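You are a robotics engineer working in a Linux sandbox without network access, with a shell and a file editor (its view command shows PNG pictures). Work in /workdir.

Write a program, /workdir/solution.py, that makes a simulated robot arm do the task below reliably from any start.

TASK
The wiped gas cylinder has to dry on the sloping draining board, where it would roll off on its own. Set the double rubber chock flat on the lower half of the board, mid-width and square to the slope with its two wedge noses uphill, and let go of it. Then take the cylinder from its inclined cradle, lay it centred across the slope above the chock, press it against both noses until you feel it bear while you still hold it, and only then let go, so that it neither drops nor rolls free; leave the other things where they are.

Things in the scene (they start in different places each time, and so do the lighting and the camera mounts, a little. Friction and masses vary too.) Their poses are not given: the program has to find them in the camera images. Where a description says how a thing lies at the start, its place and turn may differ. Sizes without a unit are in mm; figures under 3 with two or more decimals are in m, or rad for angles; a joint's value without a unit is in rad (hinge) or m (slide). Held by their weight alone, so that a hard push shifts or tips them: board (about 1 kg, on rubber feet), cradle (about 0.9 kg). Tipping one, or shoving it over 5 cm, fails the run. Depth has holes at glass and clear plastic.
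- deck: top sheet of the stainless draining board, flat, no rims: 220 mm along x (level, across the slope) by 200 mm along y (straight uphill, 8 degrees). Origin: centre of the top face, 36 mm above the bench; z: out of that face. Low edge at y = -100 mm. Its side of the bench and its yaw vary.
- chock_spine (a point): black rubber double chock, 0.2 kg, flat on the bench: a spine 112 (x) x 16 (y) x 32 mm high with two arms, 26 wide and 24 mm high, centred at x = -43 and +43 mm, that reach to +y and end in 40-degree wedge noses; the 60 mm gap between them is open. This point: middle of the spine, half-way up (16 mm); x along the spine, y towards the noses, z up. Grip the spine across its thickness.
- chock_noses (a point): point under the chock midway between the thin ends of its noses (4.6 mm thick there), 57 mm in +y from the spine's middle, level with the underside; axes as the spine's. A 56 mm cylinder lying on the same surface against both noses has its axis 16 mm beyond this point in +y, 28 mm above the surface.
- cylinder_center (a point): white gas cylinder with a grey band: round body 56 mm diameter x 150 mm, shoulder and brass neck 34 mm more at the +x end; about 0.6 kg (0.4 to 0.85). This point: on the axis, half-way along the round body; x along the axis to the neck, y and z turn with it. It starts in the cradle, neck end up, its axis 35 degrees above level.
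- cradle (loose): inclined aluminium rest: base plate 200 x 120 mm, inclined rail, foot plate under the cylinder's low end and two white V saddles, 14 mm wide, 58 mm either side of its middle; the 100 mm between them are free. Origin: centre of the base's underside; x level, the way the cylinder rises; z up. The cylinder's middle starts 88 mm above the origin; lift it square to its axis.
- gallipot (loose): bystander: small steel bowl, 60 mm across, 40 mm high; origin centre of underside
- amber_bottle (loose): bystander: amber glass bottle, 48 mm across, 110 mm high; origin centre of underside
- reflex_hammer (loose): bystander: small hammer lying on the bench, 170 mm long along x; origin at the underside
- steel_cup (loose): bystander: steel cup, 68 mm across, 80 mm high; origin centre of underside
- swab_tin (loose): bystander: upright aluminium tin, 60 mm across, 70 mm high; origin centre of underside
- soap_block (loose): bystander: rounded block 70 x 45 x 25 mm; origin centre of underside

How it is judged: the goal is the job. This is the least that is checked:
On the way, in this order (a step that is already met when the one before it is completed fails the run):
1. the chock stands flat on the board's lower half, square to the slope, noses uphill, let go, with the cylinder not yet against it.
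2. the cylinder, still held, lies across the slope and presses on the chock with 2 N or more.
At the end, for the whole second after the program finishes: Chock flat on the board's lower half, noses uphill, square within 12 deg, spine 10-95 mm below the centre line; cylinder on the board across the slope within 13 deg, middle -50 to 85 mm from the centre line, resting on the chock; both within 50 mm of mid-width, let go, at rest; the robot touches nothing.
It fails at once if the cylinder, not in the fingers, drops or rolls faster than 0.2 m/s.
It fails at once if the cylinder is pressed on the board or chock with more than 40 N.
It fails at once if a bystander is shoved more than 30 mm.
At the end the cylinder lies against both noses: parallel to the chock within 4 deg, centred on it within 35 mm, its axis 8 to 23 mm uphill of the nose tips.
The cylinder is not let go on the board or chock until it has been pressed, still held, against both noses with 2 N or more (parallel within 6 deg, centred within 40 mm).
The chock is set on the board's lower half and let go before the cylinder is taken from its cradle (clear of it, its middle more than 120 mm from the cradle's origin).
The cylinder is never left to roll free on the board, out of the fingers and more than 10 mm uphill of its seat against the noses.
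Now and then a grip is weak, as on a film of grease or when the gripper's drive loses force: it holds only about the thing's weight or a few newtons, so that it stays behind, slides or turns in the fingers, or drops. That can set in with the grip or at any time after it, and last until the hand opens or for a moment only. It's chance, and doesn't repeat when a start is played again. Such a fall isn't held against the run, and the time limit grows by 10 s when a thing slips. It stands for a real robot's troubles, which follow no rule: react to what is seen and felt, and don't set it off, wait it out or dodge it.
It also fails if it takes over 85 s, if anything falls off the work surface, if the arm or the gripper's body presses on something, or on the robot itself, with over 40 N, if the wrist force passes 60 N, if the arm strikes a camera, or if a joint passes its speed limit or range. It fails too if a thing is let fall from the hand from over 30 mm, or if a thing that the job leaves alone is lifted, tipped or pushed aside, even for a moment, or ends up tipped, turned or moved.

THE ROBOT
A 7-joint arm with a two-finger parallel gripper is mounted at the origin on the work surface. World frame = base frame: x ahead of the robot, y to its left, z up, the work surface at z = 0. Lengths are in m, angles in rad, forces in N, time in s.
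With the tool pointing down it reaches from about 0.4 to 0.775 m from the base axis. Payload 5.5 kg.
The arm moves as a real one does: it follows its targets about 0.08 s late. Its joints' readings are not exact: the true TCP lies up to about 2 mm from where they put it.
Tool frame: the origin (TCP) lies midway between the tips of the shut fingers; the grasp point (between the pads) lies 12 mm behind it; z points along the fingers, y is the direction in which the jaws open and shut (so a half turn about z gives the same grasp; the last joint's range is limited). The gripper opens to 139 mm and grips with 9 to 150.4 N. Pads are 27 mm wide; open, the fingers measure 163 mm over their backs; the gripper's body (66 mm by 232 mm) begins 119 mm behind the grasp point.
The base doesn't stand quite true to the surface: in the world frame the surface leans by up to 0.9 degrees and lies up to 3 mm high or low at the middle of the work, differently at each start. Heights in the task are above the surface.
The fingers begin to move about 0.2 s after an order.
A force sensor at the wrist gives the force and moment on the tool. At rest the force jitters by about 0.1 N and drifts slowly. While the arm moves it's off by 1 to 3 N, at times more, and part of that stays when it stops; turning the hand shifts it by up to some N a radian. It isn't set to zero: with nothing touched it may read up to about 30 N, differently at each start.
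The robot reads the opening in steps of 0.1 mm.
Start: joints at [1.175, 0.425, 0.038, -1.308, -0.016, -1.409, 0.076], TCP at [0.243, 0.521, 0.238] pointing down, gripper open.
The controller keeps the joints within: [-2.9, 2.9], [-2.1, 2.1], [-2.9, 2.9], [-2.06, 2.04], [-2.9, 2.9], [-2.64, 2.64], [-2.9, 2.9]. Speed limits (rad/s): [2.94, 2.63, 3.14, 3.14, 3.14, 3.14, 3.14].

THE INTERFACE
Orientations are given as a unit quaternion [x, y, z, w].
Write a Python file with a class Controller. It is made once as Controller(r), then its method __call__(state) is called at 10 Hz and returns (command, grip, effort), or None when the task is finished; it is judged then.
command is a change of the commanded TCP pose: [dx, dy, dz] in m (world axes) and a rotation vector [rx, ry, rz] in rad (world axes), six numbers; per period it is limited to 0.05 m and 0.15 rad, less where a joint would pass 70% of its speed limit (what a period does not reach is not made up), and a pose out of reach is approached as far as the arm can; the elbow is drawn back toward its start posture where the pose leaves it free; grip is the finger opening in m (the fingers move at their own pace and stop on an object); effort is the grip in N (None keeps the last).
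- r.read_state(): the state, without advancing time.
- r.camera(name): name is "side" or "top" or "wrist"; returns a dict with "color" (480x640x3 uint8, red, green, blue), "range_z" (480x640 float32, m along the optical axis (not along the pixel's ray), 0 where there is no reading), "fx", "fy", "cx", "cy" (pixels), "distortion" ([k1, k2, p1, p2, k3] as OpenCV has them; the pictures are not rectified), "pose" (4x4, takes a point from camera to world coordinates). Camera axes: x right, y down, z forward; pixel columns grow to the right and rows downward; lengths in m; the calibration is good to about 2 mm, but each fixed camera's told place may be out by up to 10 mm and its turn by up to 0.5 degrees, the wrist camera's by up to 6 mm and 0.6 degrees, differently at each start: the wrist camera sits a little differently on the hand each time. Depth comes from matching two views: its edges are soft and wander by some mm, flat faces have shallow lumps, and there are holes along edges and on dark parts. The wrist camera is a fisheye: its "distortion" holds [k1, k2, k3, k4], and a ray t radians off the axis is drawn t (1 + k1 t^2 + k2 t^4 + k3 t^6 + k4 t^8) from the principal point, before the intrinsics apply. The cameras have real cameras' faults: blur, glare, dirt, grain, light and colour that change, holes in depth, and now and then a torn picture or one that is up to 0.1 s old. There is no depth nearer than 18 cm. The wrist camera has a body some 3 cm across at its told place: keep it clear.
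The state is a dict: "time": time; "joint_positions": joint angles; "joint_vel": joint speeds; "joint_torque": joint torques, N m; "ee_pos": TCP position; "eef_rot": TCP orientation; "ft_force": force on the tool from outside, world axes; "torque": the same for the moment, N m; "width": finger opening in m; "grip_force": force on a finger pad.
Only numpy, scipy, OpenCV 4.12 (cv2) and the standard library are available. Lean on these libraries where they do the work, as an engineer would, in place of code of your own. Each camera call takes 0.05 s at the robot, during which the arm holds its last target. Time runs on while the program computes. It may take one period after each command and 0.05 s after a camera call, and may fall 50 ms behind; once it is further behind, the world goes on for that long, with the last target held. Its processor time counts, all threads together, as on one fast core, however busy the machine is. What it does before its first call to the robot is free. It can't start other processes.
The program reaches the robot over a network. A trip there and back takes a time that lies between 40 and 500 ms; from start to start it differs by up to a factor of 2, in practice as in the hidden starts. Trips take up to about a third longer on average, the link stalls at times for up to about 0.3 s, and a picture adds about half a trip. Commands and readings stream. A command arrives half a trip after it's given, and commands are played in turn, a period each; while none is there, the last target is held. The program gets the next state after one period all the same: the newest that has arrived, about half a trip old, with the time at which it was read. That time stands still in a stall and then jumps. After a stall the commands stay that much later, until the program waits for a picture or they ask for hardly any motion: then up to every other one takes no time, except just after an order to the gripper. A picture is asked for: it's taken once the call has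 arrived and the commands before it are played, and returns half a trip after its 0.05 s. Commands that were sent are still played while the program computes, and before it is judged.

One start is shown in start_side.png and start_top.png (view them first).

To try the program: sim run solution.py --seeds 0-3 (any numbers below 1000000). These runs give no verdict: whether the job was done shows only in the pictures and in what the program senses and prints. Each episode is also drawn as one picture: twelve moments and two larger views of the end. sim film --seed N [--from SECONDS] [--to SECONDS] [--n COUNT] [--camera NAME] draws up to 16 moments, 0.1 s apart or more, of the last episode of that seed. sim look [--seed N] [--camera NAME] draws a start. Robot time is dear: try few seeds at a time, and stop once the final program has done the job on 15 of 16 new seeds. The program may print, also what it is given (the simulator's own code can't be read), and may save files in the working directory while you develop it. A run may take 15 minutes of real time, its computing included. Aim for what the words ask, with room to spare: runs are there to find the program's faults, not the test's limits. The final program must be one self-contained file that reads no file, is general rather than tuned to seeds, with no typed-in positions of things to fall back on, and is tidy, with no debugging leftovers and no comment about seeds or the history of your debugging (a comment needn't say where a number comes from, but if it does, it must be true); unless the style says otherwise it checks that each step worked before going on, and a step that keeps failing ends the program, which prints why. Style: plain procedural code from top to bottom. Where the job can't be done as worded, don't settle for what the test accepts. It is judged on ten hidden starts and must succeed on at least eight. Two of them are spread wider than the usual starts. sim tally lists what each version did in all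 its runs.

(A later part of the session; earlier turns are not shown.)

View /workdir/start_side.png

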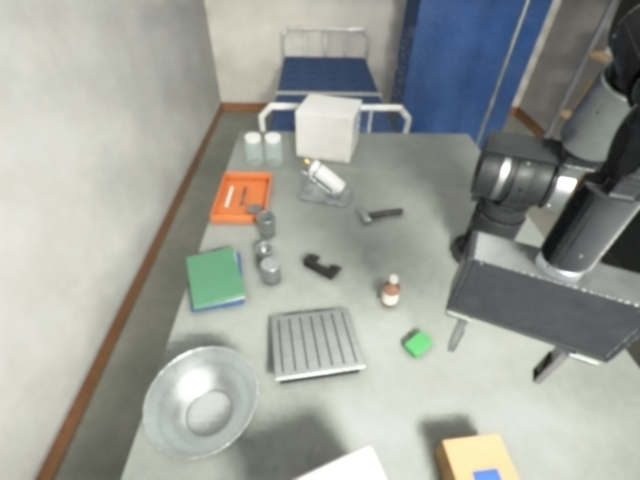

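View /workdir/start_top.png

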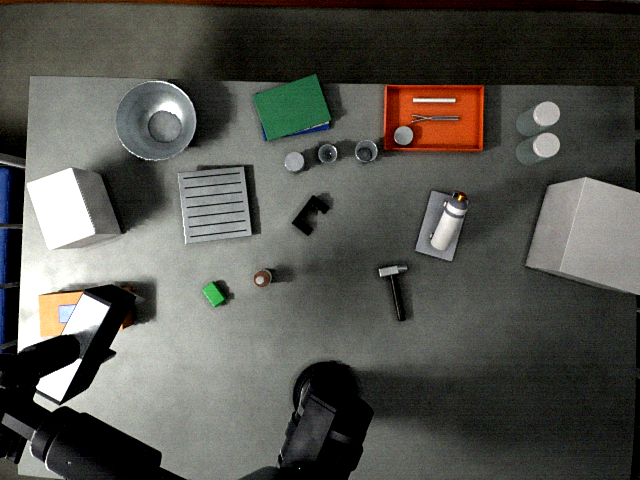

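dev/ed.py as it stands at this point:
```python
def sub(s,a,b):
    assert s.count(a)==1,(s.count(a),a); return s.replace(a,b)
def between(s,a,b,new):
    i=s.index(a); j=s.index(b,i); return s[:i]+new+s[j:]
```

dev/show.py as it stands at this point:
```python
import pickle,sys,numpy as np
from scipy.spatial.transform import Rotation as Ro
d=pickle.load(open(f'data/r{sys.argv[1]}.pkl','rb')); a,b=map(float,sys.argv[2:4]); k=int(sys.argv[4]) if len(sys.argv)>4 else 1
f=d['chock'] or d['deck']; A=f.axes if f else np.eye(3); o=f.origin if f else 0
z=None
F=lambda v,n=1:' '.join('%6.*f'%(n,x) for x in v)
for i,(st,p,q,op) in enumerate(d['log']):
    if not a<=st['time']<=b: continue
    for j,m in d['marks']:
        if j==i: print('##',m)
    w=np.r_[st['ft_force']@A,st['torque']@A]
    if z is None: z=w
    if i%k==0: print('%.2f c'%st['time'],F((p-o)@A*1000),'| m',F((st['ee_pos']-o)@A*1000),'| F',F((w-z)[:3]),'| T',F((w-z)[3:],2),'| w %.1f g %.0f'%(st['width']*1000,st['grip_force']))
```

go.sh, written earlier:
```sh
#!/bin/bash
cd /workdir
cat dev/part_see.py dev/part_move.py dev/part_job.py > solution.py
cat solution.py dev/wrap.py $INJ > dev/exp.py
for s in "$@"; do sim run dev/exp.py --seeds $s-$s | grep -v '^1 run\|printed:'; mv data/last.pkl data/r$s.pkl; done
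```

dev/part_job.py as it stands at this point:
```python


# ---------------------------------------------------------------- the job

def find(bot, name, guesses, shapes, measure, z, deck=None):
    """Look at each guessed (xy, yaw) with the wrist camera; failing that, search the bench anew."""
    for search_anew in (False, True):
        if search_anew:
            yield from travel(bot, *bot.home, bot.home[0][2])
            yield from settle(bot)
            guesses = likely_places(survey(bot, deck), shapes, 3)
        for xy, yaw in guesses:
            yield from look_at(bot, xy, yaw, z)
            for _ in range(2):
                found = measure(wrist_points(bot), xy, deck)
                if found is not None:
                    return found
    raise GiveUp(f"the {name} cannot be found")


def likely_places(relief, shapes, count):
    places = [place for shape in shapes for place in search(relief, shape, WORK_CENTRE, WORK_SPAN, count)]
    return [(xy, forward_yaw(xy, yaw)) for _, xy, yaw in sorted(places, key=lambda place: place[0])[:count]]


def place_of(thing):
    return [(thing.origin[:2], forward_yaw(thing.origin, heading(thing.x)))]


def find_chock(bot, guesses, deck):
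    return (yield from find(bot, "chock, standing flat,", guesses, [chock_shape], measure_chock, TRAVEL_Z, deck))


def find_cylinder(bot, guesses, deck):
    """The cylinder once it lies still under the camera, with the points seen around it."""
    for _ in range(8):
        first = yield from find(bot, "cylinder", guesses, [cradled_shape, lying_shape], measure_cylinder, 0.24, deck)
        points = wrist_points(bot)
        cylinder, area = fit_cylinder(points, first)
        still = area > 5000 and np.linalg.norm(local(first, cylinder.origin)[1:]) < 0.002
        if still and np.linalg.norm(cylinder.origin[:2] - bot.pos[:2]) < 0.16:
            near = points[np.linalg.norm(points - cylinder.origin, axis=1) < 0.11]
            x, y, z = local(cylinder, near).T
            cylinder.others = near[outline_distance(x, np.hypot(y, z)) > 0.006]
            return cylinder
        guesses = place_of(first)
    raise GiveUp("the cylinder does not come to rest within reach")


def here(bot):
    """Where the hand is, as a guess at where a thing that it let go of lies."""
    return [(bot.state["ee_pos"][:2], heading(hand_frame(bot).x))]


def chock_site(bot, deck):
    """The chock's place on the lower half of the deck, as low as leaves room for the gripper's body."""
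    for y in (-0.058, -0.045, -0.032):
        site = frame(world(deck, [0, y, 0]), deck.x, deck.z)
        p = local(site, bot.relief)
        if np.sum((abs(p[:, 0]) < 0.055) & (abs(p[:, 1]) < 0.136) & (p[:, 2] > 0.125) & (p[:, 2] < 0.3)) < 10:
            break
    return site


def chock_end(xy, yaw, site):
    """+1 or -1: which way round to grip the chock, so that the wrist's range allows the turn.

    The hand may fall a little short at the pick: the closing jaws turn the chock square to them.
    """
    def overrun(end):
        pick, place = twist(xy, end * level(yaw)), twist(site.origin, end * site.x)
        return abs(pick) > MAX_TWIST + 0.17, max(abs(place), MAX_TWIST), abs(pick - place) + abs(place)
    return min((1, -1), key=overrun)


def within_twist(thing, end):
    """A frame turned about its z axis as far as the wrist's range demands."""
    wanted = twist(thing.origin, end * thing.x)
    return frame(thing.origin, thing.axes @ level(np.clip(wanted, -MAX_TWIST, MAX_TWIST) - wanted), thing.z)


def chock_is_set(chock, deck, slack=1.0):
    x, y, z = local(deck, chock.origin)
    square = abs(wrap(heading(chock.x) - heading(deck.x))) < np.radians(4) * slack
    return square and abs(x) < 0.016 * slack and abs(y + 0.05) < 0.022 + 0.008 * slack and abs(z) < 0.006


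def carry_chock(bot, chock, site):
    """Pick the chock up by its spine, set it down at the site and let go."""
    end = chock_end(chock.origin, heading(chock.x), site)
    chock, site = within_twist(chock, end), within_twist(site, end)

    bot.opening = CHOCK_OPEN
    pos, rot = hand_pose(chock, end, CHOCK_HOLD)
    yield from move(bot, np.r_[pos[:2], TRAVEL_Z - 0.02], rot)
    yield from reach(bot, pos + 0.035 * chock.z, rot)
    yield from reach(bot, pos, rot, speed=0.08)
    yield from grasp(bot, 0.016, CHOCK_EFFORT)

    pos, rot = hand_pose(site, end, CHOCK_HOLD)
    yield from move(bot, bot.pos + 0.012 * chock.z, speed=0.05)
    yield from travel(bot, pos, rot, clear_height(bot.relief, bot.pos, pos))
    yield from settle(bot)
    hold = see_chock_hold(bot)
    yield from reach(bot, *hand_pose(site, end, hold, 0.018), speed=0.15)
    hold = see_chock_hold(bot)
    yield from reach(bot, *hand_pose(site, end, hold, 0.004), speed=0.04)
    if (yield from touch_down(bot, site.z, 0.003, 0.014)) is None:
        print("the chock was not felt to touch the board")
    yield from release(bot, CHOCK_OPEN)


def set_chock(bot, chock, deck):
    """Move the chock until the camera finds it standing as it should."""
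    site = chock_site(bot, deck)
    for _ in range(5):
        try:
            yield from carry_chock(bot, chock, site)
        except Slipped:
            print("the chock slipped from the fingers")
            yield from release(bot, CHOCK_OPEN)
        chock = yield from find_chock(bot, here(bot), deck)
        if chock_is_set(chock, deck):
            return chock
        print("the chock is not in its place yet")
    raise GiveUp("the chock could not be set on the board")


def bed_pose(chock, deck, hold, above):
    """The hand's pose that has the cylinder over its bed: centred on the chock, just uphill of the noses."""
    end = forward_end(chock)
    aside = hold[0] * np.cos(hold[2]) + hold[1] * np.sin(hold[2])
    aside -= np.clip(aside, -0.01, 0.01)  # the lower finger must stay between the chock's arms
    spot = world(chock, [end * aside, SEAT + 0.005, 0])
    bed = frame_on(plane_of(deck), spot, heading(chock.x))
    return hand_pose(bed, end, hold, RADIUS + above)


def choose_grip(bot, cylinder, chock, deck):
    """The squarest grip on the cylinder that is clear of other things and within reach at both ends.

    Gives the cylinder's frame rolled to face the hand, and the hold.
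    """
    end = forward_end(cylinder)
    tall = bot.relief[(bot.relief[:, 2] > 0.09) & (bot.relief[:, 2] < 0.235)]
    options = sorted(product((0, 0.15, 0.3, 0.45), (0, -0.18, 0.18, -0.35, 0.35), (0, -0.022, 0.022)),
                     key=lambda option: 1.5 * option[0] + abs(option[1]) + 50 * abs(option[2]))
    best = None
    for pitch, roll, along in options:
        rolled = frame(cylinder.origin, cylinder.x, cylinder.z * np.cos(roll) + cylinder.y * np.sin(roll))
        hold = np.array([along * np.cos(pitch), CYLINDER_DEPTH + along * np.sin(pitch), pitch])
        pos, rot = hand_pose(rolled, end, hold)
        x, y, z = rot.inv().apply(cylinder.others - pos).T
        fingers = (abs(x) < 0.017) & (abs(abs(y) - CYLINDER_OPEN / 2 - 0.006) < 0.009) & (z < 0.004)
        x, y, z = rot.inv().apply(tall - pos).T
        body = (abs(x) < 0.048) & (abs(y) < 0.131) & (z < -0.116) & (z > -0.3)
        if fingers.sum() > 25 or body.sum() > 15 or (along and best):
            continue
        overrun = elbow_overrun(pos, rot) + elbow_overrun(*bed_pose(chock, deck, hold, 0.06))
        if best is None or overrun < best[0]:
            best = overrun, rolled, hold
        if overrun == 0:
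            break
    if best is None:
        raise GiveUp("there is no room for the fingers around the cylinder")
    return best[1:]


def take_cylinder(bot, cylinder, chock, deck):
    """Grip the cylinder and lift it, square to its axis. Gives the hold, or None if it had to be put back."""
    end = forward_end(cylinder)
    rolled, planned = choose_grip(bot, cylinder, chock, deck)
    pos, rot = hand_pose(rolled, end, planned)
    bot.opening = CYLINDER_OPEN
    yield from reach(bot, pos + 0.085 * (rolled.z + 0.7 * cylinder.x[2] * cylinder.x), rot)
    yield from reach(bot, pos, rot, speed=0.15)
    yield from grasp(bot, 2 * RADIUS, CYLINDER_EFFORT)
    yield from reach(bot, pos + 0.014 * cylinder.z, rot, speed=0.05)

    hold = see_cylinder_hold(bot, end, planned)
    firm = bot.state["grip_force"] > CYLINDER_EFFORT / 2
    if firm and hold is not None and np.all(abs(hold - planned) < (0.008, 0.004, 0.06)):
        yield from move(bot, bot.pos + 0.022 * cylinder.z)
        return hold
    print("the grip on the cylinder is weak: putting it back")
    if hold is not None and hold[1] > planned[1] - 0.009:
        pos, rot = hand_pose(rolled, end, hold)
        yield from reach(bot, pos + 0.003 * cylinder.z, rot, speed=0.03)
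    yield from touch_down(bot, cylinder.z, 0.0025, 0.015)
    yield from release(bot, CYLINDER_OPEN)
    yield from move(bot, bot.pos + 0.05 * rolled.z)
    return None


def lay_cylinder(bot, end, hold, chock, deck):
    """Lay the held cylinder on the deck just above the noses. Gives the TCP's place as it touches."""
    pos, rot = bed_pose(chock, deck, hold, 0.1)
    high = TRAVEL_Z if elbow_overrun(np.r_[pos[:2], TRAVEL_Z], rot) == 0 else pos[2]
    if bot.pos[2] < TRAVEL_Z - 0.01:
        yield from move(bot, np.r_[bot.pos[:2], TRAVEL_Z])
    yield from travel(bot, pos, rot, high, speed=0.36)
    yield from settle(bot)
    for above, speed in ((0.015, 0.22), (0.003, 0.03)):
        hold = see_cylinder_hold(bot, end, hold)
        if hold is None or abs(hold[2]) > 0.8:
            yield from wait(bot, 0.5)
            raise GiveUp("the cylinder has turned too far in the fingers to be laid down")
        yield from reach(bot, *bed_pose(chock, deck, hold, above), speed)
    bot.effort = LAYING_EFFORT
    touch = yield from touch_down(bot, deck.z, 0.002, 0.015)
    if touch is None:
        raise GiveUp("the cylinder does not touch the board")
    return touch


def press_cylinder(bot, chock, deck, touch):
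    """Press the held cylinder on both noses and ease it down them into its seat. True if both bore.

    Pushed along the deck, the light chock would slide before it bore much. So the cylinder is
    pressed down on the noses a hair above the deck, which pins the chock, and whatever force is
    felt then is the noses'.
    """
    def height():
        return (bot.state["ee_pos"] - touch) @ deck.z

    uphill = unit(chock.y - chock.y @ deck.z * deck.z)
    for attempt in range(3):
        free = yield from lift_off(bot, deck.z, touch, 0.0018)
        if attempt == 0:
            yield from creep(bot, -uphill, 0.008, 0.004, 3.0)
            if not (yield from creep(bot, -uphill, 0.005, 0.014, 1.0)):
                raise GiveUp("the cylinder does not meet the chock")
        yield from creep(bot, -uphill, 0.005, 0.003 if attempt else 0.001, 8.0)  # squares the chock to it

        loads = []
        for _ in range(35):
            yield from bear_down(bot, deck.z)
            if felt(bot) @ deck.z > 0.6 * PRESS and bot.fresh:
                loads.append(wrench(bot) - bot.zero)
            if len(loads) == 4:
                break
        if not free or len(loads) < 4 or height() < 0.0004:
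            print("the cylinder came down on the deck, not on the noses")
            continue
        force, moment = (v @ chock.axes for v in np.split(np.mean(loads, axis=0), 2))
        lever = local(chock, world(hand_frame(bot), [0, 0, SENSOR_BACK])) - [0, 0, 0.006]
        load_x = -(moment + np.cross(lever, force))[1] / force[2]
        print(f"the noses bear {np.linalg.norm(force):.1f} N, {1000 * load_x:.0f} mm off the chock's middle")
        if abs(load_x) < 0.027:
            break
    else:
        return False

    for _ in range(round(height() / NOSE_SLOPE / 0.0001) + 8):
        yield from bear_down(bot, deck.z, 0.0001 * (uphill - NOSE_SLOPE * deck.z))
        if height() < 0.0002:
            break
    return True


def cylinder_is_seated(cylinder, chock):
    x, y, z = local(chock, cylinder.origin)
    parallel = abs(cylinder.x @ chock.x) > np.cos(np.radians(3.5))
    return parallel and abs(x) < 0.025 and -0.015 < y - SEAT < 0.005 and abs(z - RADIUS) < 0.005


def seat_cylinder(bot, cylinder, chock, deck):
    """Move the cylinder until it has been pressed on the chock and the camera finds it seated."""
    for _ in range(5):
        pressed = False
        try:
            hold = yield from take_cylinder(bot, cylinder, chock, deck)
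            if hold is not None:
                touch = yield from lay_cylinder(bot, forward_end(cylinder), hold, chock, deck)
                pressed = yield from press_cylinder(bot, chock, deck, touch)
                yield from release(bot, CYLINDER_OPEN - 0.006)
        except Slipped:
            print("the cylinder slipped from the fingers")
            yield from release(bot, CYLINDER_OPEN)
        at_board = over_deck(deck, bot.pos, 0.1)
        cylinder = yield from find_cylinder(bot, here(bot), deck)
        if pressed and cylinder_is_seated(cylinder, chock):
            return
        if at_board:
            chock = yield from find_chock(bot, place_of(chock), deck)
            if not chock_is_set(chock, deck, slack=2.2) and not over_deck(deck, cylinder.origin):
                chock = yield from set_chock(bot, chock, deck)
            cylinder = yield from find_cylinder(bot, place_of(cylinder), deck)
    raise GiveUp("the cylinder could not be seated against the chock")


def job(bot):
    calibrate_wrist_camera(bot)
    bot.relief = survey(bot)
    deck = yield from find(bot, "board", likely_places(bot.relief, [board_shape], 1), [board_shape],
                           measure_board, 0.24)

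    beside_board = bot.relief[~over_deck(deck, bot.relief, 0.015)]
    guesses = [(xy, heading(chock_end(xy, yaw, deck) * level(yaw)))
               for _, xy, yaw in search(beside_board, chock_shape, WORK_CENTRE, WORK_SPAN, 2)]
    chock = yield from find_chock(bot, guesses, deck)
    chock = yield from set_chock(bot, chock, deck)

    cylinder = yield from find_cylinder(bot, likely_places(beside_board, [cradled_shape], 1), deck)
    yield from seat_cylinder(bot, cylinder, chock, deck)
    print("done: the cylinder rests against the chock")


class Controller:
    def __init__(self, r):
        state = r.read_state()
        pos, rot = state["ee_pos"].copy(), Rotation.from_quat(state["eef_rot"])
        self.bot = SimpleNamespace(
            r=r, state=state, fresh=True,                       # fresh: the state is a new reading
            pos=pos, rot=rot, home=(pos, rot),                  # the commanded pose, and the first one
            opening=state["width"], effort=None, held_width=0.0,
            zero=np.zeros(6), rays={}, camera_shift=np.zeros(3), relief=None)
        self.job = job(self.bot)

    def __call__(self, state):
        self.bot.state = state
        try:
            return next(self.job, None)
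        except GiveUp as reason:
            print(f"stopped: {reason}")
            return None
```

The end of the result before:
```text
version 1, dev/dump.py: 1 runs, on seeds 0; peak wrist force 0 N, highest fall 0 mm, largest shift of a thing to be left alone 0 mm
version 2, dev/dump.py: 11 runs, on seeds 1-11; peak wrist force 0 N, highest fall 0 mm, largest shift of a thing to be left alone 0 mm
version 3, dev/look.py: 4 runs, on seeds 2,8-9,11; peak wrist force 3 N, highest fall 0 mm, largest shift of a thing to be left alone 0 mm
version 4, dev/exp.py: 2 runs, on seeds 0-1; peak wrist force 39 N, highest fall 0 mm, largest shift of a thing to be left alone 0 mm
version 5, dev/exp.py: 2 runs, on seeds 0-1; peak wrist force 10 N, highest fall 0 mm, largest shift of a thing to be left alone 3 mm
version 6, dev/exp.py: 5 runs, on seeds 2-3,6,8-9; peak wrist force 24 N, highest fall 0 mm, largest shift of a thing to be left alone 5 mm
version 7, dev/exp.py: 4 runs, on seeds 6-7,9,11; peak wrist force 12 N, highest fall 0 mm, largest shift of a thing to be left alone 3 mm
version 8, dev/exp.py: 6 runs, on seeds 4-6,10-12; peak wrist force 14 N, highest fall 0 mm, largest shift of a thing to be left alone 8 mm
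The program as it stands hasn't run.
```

```bash
cd /workdir; python3 - <<'E'
import sys; sys.path.insert(0,'dev')
from ed import *
s=open('dev/part_job.py').read()
s=between(s,"    yield from reach(bot, pos, rot, speed=0.15)\n    yield from grasp(bot, 2","    hold = see_cylinder_hold(bot, end, planned)",'''    closer, area = fit_cylinder(wrist_points(bot), cylinder)  # from here the camera's own errors hardly count
    shift = local(rolled, closer.origin)
    if area > 4000 and np.all(abs(shift) < 0.008):
        rolled = frame(world(rolled, shift * (0, 1, 1)), closer.x, rolled.z)
    pos, rot = hand_pose(rolled, end, planned)
    yield from reach(bot, pos, rot, speed=0.15)
    yield from grasp(bot, 2 * RADIUS, CYLINDER_EFFORT)
    yield from reach(bot, pos + 0.014 * rolled.z, rot, speed=0.05)

''')
s=sub(s,"bot.pos + 0.022 * cylinder.z","bot.pos + 0.022 * rolled.z")
s=sub(s,'''        pos, rot = hand_pose(rolled, end, hold)
        yield from reach(bot, pos + 0.003 * cylinder.z, rot, speed=0.03)
    yield from touch_down(bot, cylinder.z, 0.0025, 0.015)
''','''        yield from reach(bot, *hand_pose(rolled, end, hold, 0.004), speed=0.03)
    yield from touch_down(bot, rolled.z, 0.0025, 0.015)
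''')
open('dev/part_job.py','w').write(s)
E
cat > dev/inj.py <<'E'
def _inject(s,o):
    b=s.c.bot; k=_S.setdefault('inj',{})
    for name,lo,hi,test in _RULES:
        if name not in k and lo<b.held_width<hi and 'deck' in _S and test(b,np.linalg.norm(b.pos[:2]-_S['deck'].origin[:2])):
            k[name]=4; print('INJECT',name,b.pos)
    for name in k:
        if k[name]>0:
            k[name]-=1; return o[0],(0.024 if name=='chock' else 0.066),o[2]
    return o
E
(cat dev/inj.py; echo "_RULES=[('chock',.01,.02,lambda b,d:d<.24 and b.pos[2]>.08),('cyl',.05,.06,lambda b,d:d<.36)]") > dev/inj1.py
(cat dev/inj.py; echo "_RULES=[('chock',.01,.02,lambda b,d:d<.07),('cyl',.05,.06,lambda b,d:d<.05 and b.pos[2]<.1)]") > dev/inj2.py
INJ=dev/inj1.py dev/go.sh 0 10;INJ=dev/inj2.py dev/go.sh 2
```

```text
seed 0: ran (45.84 s, 2.74 s of it while the program computed)
  peaks (forces smoothed over 0.04 s; joint_speed as a share of its limit): {'wrist_N': 9.53, 'joint_speed': 0.49}
    3.0  . measure_board [0.509 0.299 0.046] yaw -13.2
    5.9  . measure_chock [ 0.495 -0.034  0.006] yaw 49.6
    11.1 INJECT chock [0.514 0.077 0.1  ]
    11.4  . grip force 0.0 weak True
    11.9 the chock slipped from the fingers
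    11.9  . grip force 0.0 weak False
    14.6  . measure_chock [0.524 0.115 0.006] yaw 18.8
    14.6 the chock is not in its place yet
    18.7  . grip force 34.70560312271118 weak True
    19.1  . grip force 50.01290738582611 weak False
    27.9  . measure_chock [0.494 0.246 0.037] yaw -12.6 ON DECK [-0.002 -0.056 -0.   ] 0.6
    30.7  . measure_cylinder [ 0.547 -0.281  0.092] yaw 22.2
    31.0  . choose_grip roll -0.00 hold [0.    0.016 0.   ]
    35.3  . see_cylinder_hold [-0.002  0.016 -0.005]
    37.6 INJECT cyl [ 0.601 -0.042  0.21 ]
    37.9  . grip force 0.0 weak True
    38.4 the cylinder slipped from the fingers
    38.4  . grip force 0.0 weak False
    40.4  . measure_cylinder [0.58  0.15  0.035] yaw 11.2
    42.2  . measure_chock [0.494 0.248 0.037] yaw -12.7 ON DECK [-0.003 -0.054 -0.   ] 0.5
    43.8  . measure_cylinder [0.579 0.15  0.035] yaw 10.9
    44.4 stopped: there is no room for the fingers around the cylinder
    44.4  . q4 -1.81 q7 1.77 max felt 0.0
seed 0 drawn, picture: /workdir/pics/film_36_0.png
seed 10: ran (45.18 s, 2.98 s of it while the program computed)
  peaks (forces smoothed over 0.04 s; joint_speed as a share of its limit): {'wrist_N': 51.4, 'joint_speed': 0.43}
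    3.2  . measure_board [0.616 0.235 0.036] yaw -9.6
    5.6  . measure_chock [ 0.445  0.003 -0.001] yaw -42.9
    10.7 INJECT chock [0.492 0.038 0.1  ]
    11.0  . grip force 0.0 weak True
    11.5 the chock slipped from the fingers
    11.5  . grip force 0.0 weak False
    14.3  . measure_chock [ 0.523  0.085 -0.001] yaw -15.2
    14.3 the chock is not in its place yet
    21.5  . grip force 29.580072462558746 weak True
    21.7  . grip force 50.000136494636536 weak False
    26.3  . measure_chock [0.607 0.18  0.028] yaw -9.7 ON DECK [-0.    -0.057  0.   ] -0.1
    29.3  . measure_cylinder [ 0.474 -0.365  0.086] yaw 14.4
    29.6  . choose_grip roll 0.00 hold [0.    0.016 0.   ]
    34.3  . see_cylinder_hold [ 0.001  0.016 -0.001]
    36.9 INJECT cyl [ 0.615 -0.113  0.21 ]
    37.2  . grip force 0.0 weak True
    37.7 the cylinder slipped from the fingers
    37.7  . grip force 0.0 weak False
    39.8  . measure_cylinder [0.64  0.093 0.026] yaw -14.6
    41.6  . measure_chock [0.606 0.179 0.028] yaw -9.7 ON DECK [-0.    -0.057  0.   ] -0.1
    43.0  . measure_cylinder [0.64  0.093 0.026] yaw -14.6
    43.7 stopped: there is no room for the fingers around the cylinder
    43.7  . q4 -1.93 q7 1.81 max felt 0.0
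seed 10 drawn, picture: /workdir/pics/film_37_10.png
seed 2: ran (40.33 s, 2.13 s of it while the program computed)
  peaks (forces smoothed over 0.04 s; joint_speed as a share of its limit): {'wrist_N': 9.98, 'joint_speed': 0.44}
    3.2  . measure_board [0.481 0.172 0.036] yaw -11.4
    5.6  . measure_chock [ 0.59  -0.059 -0.002] yaw 31.3
    11.1 INJECT chock [0.479 0.106 0.1  ]
    11.4  . grip force 0.0 weak True
    12.1 the chock slipped from the fingers
    12.1  . grip force 0.0 weak False
    14.7  . measure_chock [0.458 0.112 0.026] yaw -15.4 ON DECK [-0.011 -0.064 -0.   ] -4.0
    17.4  . measure_cylinder [ 0.62  -0.278  0.084] yaw 3.5
    17.7  . choose_grip roll 0.00 hold [0.    0.016 0.   ]
    22.5  . see_cylinder_hold [ 0.001  0.017 -0.001]
    26.4  . see_cylinder_hold [ 0.001  0.016 -0.002]
    27.1 INJECT cyl [0.476 0.181 0.096]
    27.4  . grip force 0.20657187793403864 weak True
    28.0  . see_cylinder_hold [-0.     0.002 -0.002]
    28.1  . grip force 89.9979037977755 weak False
    33.3 the noses bear 10.9 N, 6 mm off the chock's middle
    38.2  . measure_cylinder [0.475 0.176 0.065] yaw -15.7 VS CHOCK [-0.001  0.071  0.028] -0.4
    38.9 done: the cylinder rests against the chock
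    38.9  . q4 -1.87 q7 1.36 max felt 12.7
seed 2 drawn, picture: /workdir/pics/film_38_2.png
```

View /workdir/pics/film_36_0.png

View /workdir/pics/film_37_10.png

```bash
cd /workdir; python3 dev/show.py 10 20.5 24.5; python3 dev/show.py 10 36.8 38.5; python3 dev/show.py 2 26.8 31
```

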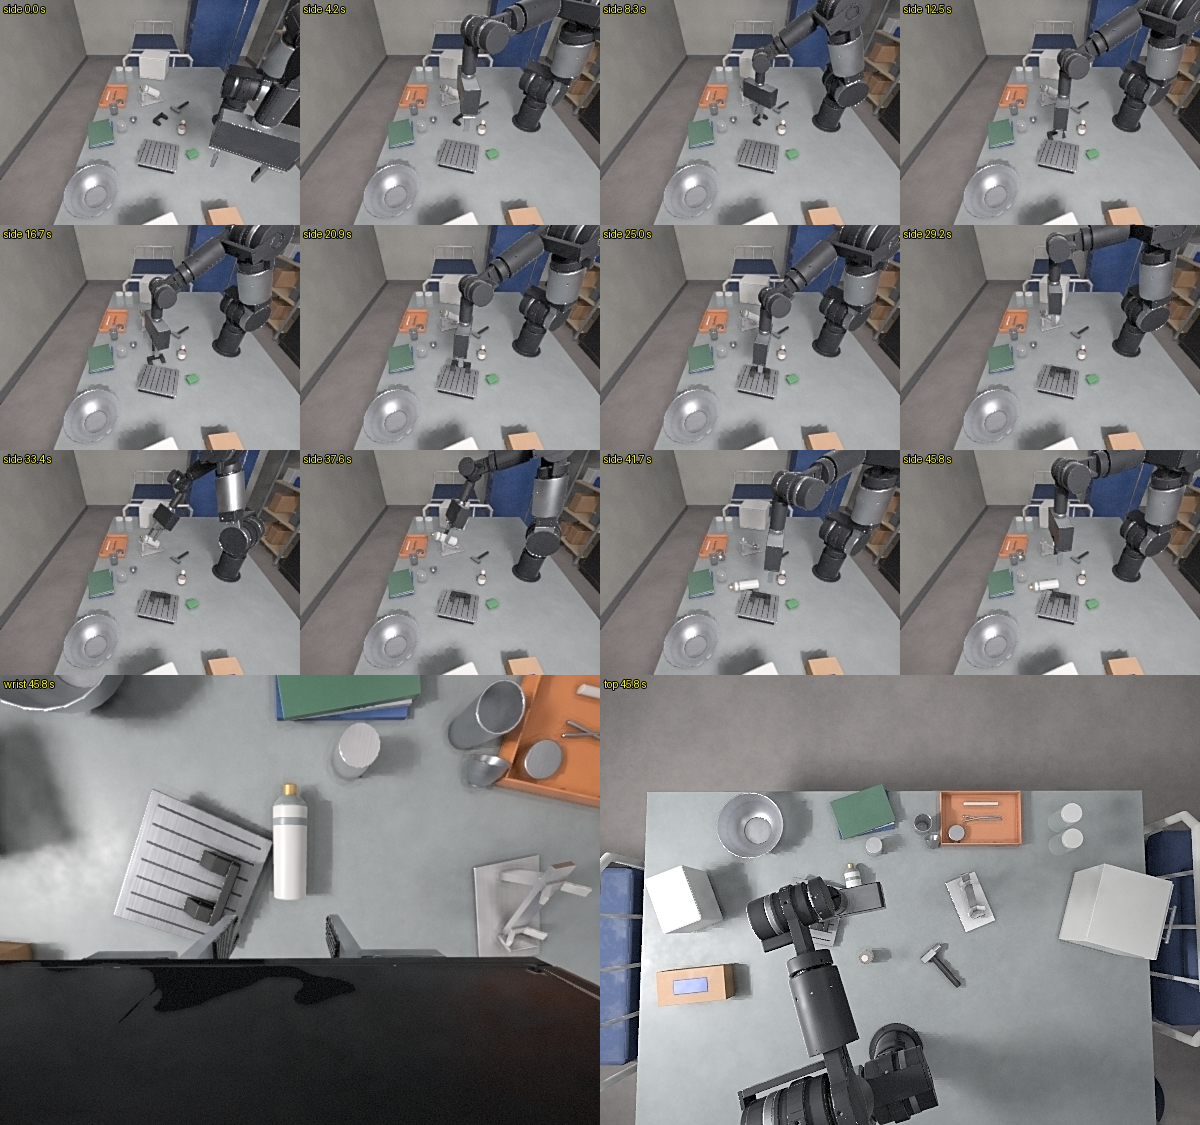

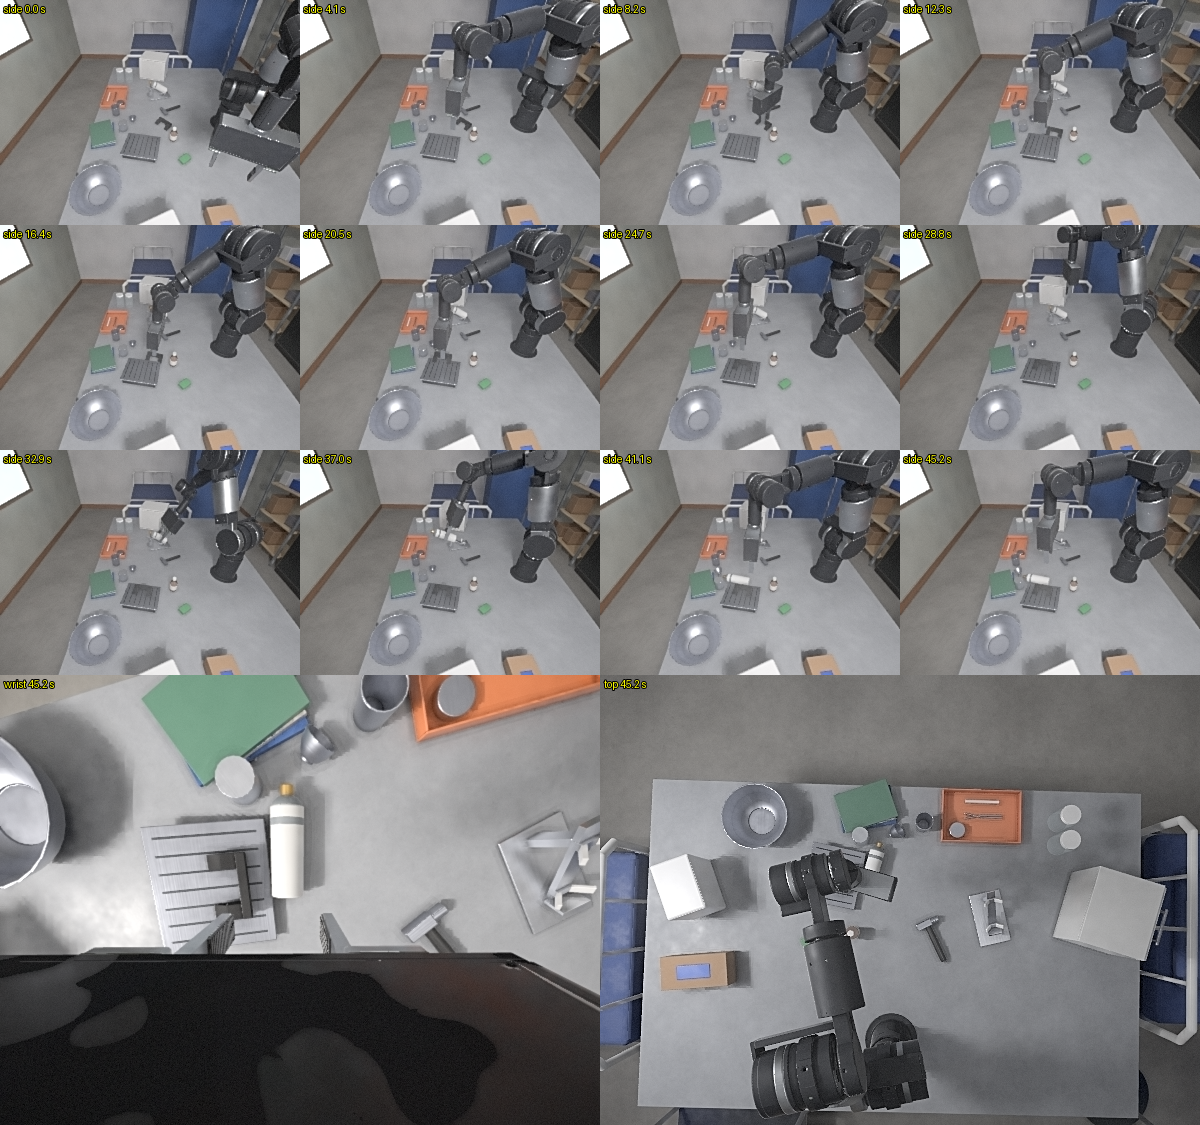

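```text
20.57 c   -0.1    3.9   48.3 | m    0.0    9.3   71.1 | F    0.0    0.0    0.0 | T   0.00   0.00   0.00 | w 15.7 g 50
20.68 c    0.1    1.7   37.3 | m    1.0    8.6   65.6 | F    1.9    0.6   -0.9 | T   0.03  -0.06  -0.02 | w 15.7 g 50
20.77 c    0.2   -0.1   28.8 | m    0.6    5.9   54.4 | F    2.0   -0.9   -2.6 | T  -0.00  -0.05  -0.00 | w 15.7 g 50
20.88 c    0.2   -0.8   25.4 | m   -0.2    3.1   41.5 | F    0.6   -0.5   -2.3 | T  -0.02  -0.05  -0.00 | w 15.7 g 50
## > settle
20.98 c    0.2   -0.8   25.4 | m   -0.7    0.8   30.9 | F    2.3   -0.4   -2.5 | T  -0.02  -0.07   0.00 | w 15.7 g 50
21.07 c    0.2   -0.8   25.4 | m   -0.8   -0.5   25.4 | F    0.6    0.2   -2.3 | T  -0.04  -0.05  -0.00 | w 15.7 g 50
21.18 c    0.2   -0.8   25.4 | m   -0.3   -0.7   24.7 | F    0.7    0.1   -2.3 | T  -0.04  -0.04   0.00 | w 15.7 g 50
21.27 c    0.2   -0.8   24.4 | m   -0.1   -0.6   25.0 | F    0.5    0.1   -1.7 | T  -0.01  -0.04  -0.00 | w 15.7 g 50
## 21.5  . grip force 29.580072462558746 weak True
21.52 c    0.2   -0.8   21.8 | m    0.2   -0.5   25.9 | F    0.8    0.1   -1.9 | T  -0.04  -0.03   0.00 | w 15.8 g 30
21.62 c    0.2   -0.8   18.4 | m    0.8   -0.2   25.9 | F    0.3    0.4   -1.9 | T  -0.01  -0.02   0.00 | w 15.8 g 17
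## 21.7  . grip force 50.000136494636536 weak False
21.73 c    0.2   -0.8   15.0 | m    1.9   -0.1   25.1 | F    1.2    0.4   -2.1 | T   0.01  -0.05  -0.00 | w 15.7 g 50
21.82 c    0.2   -0.8   12.4 | m    1.8   -0.6   21.9 | F    1.6   -0.1   -2.1 | T  -0.02  -0.05  -0.00 | w 15.7 g 50
21.93 c    0.2   -0.8   11.4 | m    1.1   -0.8   17.4 | F    0.7   -0.5   -2.6 | T  -0.02  -0.04  -0.01 | w 15.7 g 50
## > settle
22.02 c    0.2   -0.8   11.4 | m    0.5   -0.8   13.7 | F    1.2    0.0   -2.5 | T  -0.01  -0.04   0.01 | w 15.7 g 50
22.12 c    0.2   -0.8   11.4 | m    0.5   -0.8   13.0 | F   -7.3    2.5   40.1 | T   0.61   2.21  -0.01 | w 15.7 g 50
## > touch_down
## > tare
22.23 c    0.2   -0.8   11.4 | m    0.5   -0.8   13.0 | F   -7.8    2.4   39.9 | T   0.53   2.38  -0.01 | w 15.7 g 50
22.32 c    0.2   -0.8   11.4 | m    0.5   -0.8   13.0 | F   -7.8    2.2   39.8 | T   0.49   2.35  -0.01 | w 15.7 g 50
22.43 c    0.2   -0.8   11.4 | m    0.5   -0.8   13.0 | F   -7.7    2.2   39.3 | T   0.50   2.32  -0.01 | w 15.7 g 50
## > creep
22.52 c    0.2   -0.8   11.1 | m    0.5   -0.8   13.0 | F   -7.6    2.2   38.9 | T   0.49   2.29  -0.02 | w 15.7 g 50
22.62 c    0.2   -0.8   10.8 | m    0.5   -0.8   13.0 | F   -7.4    2.2   38.7 | T   0.49   2.26  -0.01 | w 15.7 g 50
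22.73 c    0.2   -0.8   10.5 | m    0.5   -0.8   13.0 | F   -8.3    1.8   39.1 | T   0.37   2.51  -0.01 | w 15.7 g 50
22.82 c    0.2   -0.8   10.2 | m    0.5   -0.8   13.0 | F   -9.3    1.3   39.4 | T   0.22   2.80  -0.02 | w 15.7 g 50
22.93 c    0.2   -0.8    9.9 | m    0.5   -0.8   13.0 | F  -10.4    0.7   39.8 | T   0.07   3.11  -0.01 | w 15.7 g 50
23.02 c    0.2   -0.8    9.6 | m    0.5   -0.8   13.0 | F  -11.6    0.1   40.2 | T  -0.08   3.40  -0.02 | w 15.7 g 50
23.12 c    0.2   -0.8   10.5 | m    0.5   -0.8   13.0 | F  -12.6    0.0   43.3 | T  -0.11   3.69  -0.02 | w 15.7 g 50
## > release
23.23 c    0.2   -0.8   10.5 | m    0.5   -0.8   13.0 | F  -14.0    0.5   50.2 | T   0.02   4.07  -0.03 | w 15.7 g 50
23.32 c    0.2   -0.8   10.5 | m    0.5   -0.8   13.0 | F  -13.7    0.8   49.4 | T   0.12   3.98  -0.02 | w 15.7 g 50
23.43 c    0.2   -0.8   10.5 | m    0.5   -0.8   13.0 | F  -13.4    0.9   48.9 | T   0.15   3.93  -0.01 | w 15.7 g 50
23.52 c    0.2   -0.8   10.5 | m    0.9   -0.7   12.6 | F    0.1    1.4   -4.1 | T   0.16  -0.03   0.00 | w 17.8 g 0
23.62 c    0.2   -0.8   10.5 | m    1.1   -0.7   11.6 | F    0.5    0.5   -0.1 | T   0.10   0.00  -0.00 | w 36.8 g 0
## > travel
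23.73 c    0.2   -0.2   14.4 | m    0.8   -0.8   11.0 | F    0.9    0.8   -0.2 | T   0.10  -0.03  -0.00 | w 41.4 g 0
23.82 c    0.1    1.4   25.2 | m    0.7   -0.8   11.0 | F    0.9    0.5   -0.2 | T   0.09  -0.04  -0.00 | w 41.9 g 0
23.93 c   -0.1    3.9   41.4 | m   -0.2   -1.0   11.4 | F    1.0    1.0   -1.3 | T   0.07  -0.05   0.01 | w 42.0 g 0
24.02 c   -0.3    6.9   61.4 | m   -1.8   -0.3   17.7 | F    1.0    0.3   -2.3 | T   0.05  -0.03  -0.00 | w 42.0 g 0
24.12 c   -0.6   10.3   83.7 | m   -1.3    2.8   32.6 | F    0.7    1.5   -0.2 | T   0.09  -0.06   0.01 | w 42.0 g 0
24.23 c   -0.8   13.8  106.8 | m   -0.7    6.6   52.4 | F   -0.5    1.8    0.1 | T   0.10  -0.07  -0.01 | w 42.0 g 0
24.32 c   -1.1   17.2  129.1 | m   -0.8   10.5   74.4 | F    2.4   -1.2    1.3 | T   0.11  -0.05   0.00 | w 42.0 g 0
24.43 c   -1.3   20.2  149.1 | m   -0.9   14.2   97.5 | F    0.3   -0.8    1.4 | T   0.10  -0.05   0.00 | w 42.0 g 0
36.89 c   56.0 -255.6  223.3 | m   39.1 -339.1  237.0 | F    0.0    0.0    0.0 | T   0.00   0.00   0.00 | w 55.1 g 90
## 36.9 INJECT cyl [ 0.615 -0.113  0.21 ]
36.99 c   59.3 -219.6  217.8 | m   47.7 -305.5  232.5 | F    1.6   -1.0    1.5 | T   0.00  -0.19   0.00 | w 55.1 g 90
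37.09 c   60.3 -183.4  212.4 | m   53.7 -270.4  227.1 | F    3.6   -1.9    2.7 | T   0.02  -0.28   0.02 | w 55.1 g 90
## 37.2  . grip force 0.0 weak True
37.19 c   59.3 -147.7  206.9 | m   57.9 -234.4  221.6 | F    3.6   -1.1    7.5 | T   0.37  -0.84   0.11 | w 57.2 g 0
37.29 c   56.3 -112.9  201.6 | m   60.7 -198.0  216.8 | F   -0.3    1.3   12.2 | T   0.41  -0.93   0.12 | w 64.9 g 0
37.39 c   51.6  -79.5  196.5 | m   60.5 -161.9  211.3 | F    1.2    0.6   10.6 | T   0.41  -0.97   0.12 | w 65.8 g 0
37.49 c   45.4  -48.0  191.6 | m   58.3 -126.5  205.8 | F    3.0   -0.2   10.9 | T   0.42  -1.03   0.12 | w 66.0 g 0
37.59 c   38.2  -18.9  187.1 | m   54.2  -92.3  200.4 | F    0.7    1.4    7.1 | T   0.43  -1.09   0.12 | w 63.8 g 0
## 37.7 the cylinder slipped from the fingers
## > release
## 37.7  . grip force 0.0 weak False
37.69 c   38.2  -18.9  187.1 | m   48.6  -59.9  195.2 | F    4.5    2.0    7.9 | T   0.44  -1.14   0.12 | w 41.2 g 0
37.79 c   38.2  -18.9  187.1 | m   41.7  -29.6  190.4 | F   -1.3    1.5    8.8 | T   0.47  -1.17   0.12 | w 12.6 g 0
37.89 c   38.2  -18.9  187.1 | m   37.0  -11.7  185.3 | F    0.5    4.6    7.2 | T   0.79  -1.15   0.18 | w 1.6 g 0
37.99 c   38.2  -18.9  187.1 | m   36.8  -14.5  185.5 | F    0.6    1.5    7.9 | T   0.37  -1.19   0.12 | w 2.5 g 0
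38.09 c   38.2  -18.9  187.1 | m   38.3  -18.4  187.5 | F    0.9    0.0    8.6 | T   0.34  -1.22   0.12 | w 25.3 g 0
38.19 c   38.2  -18.9  187.1 | m   39.0  -19.8  188.4 | F    1.1    0.4    8.7 | T   0.39  -1.20   0.12 | w 53.7 g 0
38.29 c   38.2  -18.9  187.1 | m   39.3  -20.1  188.9 | F    1.0    0.6    8.5 | T   0.37  -1.21   0.12 | w 78.5 g 0
## > travel
38.39 c   34.6  -18.8  188.7 | m   39.2  -19.6  189.2 | F    1.1    0.7    8.8 | T   0.40  -1.20   0.12 | w 83.4 g 0
38.49 c   25.4  -18.7  193.0 | m   38.9  -19.0  188.9 | F    0.9    1.0    8.4 | T   0.43  -1.21   0.12 | w 83.9 g 0
26.89 c   -1.5   82.7   99.6 | m   -1.2   86.3  149.2 | F    0.0    0.0    0.0 | T   0.00   0.00   0.00 | w 55.1 g 90
26.99 c   -1.4   81.3   78.0 | m   -1.3   85.1  130.5 | F   -2.7    0.8   -0.8 | T   0.02  -0.04  -0.00 | w 55.1 g 90
27.09 c   -1.2   80.1   58.2 | m   -1.3   83.7  109.5 | F   -0.9    1.4   -1.6 | T   0.02  -0.04   0.01 | w 55.1 g 90
## 27.1 INJECT cyl [0.476 0.181 0.096]
27.19 c   -1.1   79.0   41.9 | m   -1.4   82.2   87.6 | F    0.2   -0.7   -1.6 | T   0.01  -0.03   0.01 | w 55.1 g 90
27.29 c   -1.0   78.3   30.8 | m   -1.6   80.6   66.6 | F   -0.4   -0.0   -2.6 | T   0.00  -0.03   0.00 | w 55.1 g 90
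## 27.4  . grip force 0.20657187793403864 weak True
27.38 c   -1.0   78.1   26.7 | m   -1.9   79.3   49.6 | F   -3.7    1.2    5.2 | T   0.14   0.14   0.01 | w 56.3 g 0
## > settle
27.49 c   -1.0   78.1   26.7 | m   -1.8   78.1   34.6 | F    2.1    1.9    4.6 | T   0.35  -0.24  -0.00 | w 64.9 g 0
27.59 c   -1.0   78.1   26.7 | m   -1.7   77.6   27.1 | F   -1.0    0.4    6.1 | T   0.25  -0.00  -0.00 | w 65.8 g 0
27.69 c   -1.0   78.1   26.7 | m   -1.3   77.8   25.9 | F   -0.5    1.6    7.6 | T   0.30  -0.05   0.01 | w 66.0 g 0
## 28.0  . see_cylinder_hold [-0.     0.002 -0.002]
27.79 c   -0.3   78.1   27.8 | m   -1.2   77.7   26.4 | F   -0.7    1.1    7.5 | T   0.25   0.01   0.00 | w 63.8 g 0
## 28.1  . grip force 89.9979037977755 weak False
28.12 c    0.3   78.1   29.0 | m   -1.1   78.0   26.8 | F   -1.0    0.2   -0.1 | T  -0.03  -0.01   0.01 | w 55.1 g 90
## > settle
28.23 c    0.3   78.1   29.0 | m   -0.2   78.5   27.4 | F   -0.0    0.3    0.2 | T   0.01  -0.04   0.00 | w 55.1 g 90
28.32 c    0.3   78.1   29.0 | m    0.6   78.4   28.7 | F   -0.9   -0.4    0.6 | T  -0.02  -0.02   0.01 | w 55.1 g 90
28.36 c    0.3   78.1   29.0 | m    0.8   78.3   29.1 | F   -0.6    0.1    0.6 | T  -0.03  -0.04  -0.00 | w 55.1 g 90
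## > touch_down
## > tare
28.52 c    0.3   78.1   29.0 | m    0.9   78.3   29.6 | F   -0.7    0.3   -0.1 | T  -0.02  -0.02   0.01 | w 55.1 g 90
28.62 c    0.3   78.1   29.0 | m    0.6   78.3   29.4 | F   -0.8    0.1   -0.1 | T  -0.05   0.02   0.01 | w 55.5 g 35
28.73 c    0.3   78.1   29.0 | m    0.5   78.2   29.1 | F   -0.4    0.3   -0.0 | T  -0.01  -0.02   0.01 | w 55.5 g 35
## > creep
28.82 c    0.3   78.1   28.8 | m    0.5   78.1   29.0 | F   -0.6    0.2   -0.0 | T  -0.02  -0.02   0.01 | w 55.5 g 35
28.93 c    0.3   78.1   28.6 | m    0.5   78.1   29.0 | F   -0.6    0.3   -0.1 | T  -0.02  -0.02   0.01 | w 55.5 g 35
29.02 c    0.3   78.1   28.4 | m    0.5   78.1   28.9 | F   -0.6    0.2    0.0 | T  -0.02  -0.03   0.01 | w 55.5 g 35
29.12 c    0.3   78.1   28.2 | m    0.3   78.0   28.7 | F   -0.5    0.1   -0.1 | T  -0.02  -0.03   0.01 | w 55.5 g 35
29.23 c    0.3   78.1   28.0 | m    0.2   77.9   28.5 | F   -0.5   -0.2    0.2 | T  -0.02  -0.03   0.01 | w 55.5 g 35
29.32 c    0.3   78.1   27.8 | m    0.1   77.9   28.3 | F   -0.5    0.1   -0.2 | T  -0.02  -0.03   0.00 | w 55.5 g 35
29.43 c    0.3   78.1   27.6 | m   -0.0   77.8   28.1 | F   -0.5    0.1   -0.0 | T  -0.02  -0.03   0.00 | w 55.5 g 35
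29.52 c    0.3   78.1   27.4 | m   -0.0   77.8   27.9 | F   -0.7    0.3    0.1 | T  -0.02  -0.02   0.01 | w 55.5 g 35
29.62 c    0.3   78.1   27.2 | m    0.2   77.9   27.7 | F   -0.6   -0.1    0.1 | T  -0.01  -0.03   0.01 | w 55.5 g 35
29.73 c    0.3   78.1   27.0 | m    0.3   78.0   27.5 | F   -0.9    0.4    0.2 | T  -0.01  -0.03   0.00 | w 55.5 g 35
29.82 c    0.3   78.1   26.8 | m    0.3   78.0   27.3 | F   -0.9    0.2   -0.2 | T  -0.02  -0.03   0.01 | w 55.5 g 35
29.93 c    0.3   78.1   26.6 | m    0.4   78.0   27.1 | F   -0.9   -0.2   -0.1 | T  -0.02  -0.03   0.01 | w 55.5 g 35
30.02 c    0.3   78.1   26.4 | m    0.4   78.0   26.9 | F   -0.9   -0.2   -0.1 | T  -0.02  -0.03   0.00 | w 55.5 g 35
30.12 c    0.3   78.1   26.2 | m    0.4   78.0   26.7 | F   -1.1   -0.0    1.2 | T  -0.02   0.02  -0.00 | w 55.5 g 35
30.23 c    0.3   78.1   26.8 | m    0.5   78.0   26.6 | F   -2.1    0.3    6.4 | T  -0.03   0.30   0.00 | w 55.5 g 35
## > press_cylinder
## > lift_off
30.32 c    0.3   78.1   28.4 | m    0.5   78.1   26.6 | F   -2.9   -0.1   12.0 | T  -0.10   0.61  -0.00 | w 55.5 g 35
30.43 c    0.3   78.1   28.4 | m    0.7   78.1   26.7 | F   -1.5   -0.1    4.0 | T  -0.11   0.18   0.01 | w 55.5 g 35
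30.52 c    0.3   78.1   28.4 | m    0.9   78.2   26.9 | F   -0.7    0.4   -0.3 | T   0.03  -0.09   0.00 | w 55.5 g 35
30.62 c    0.3   78.1   28.4 | m    0.6   77.9   27.3 | F   -1.0    0.1   -0.0 | T  -0.03  -0.02   0.01 | w 55.5 g 35
30.73 c    0.3   78.1   28.4 | m    0.4   77.9   27.6 | F   -0.9    0.1   -0.1 | T  -0.02  -0.02   0.00 | w 55.5 g 35
## > creep
30.82 c    0.3   77.3   28.4 | m    0.5   78.0   28.0 | F   -0.9    0.1    0.0 | T  -0.01  -0.03   0.00 | w 55.5 g 35
30.93 c    0.3   76.5   28.4 | m    0.5   78.1   28.2 | F   -0.8    0.1   -0.0 | T  -0.01  -0.03   0.01 | w 55.5 g 35
```

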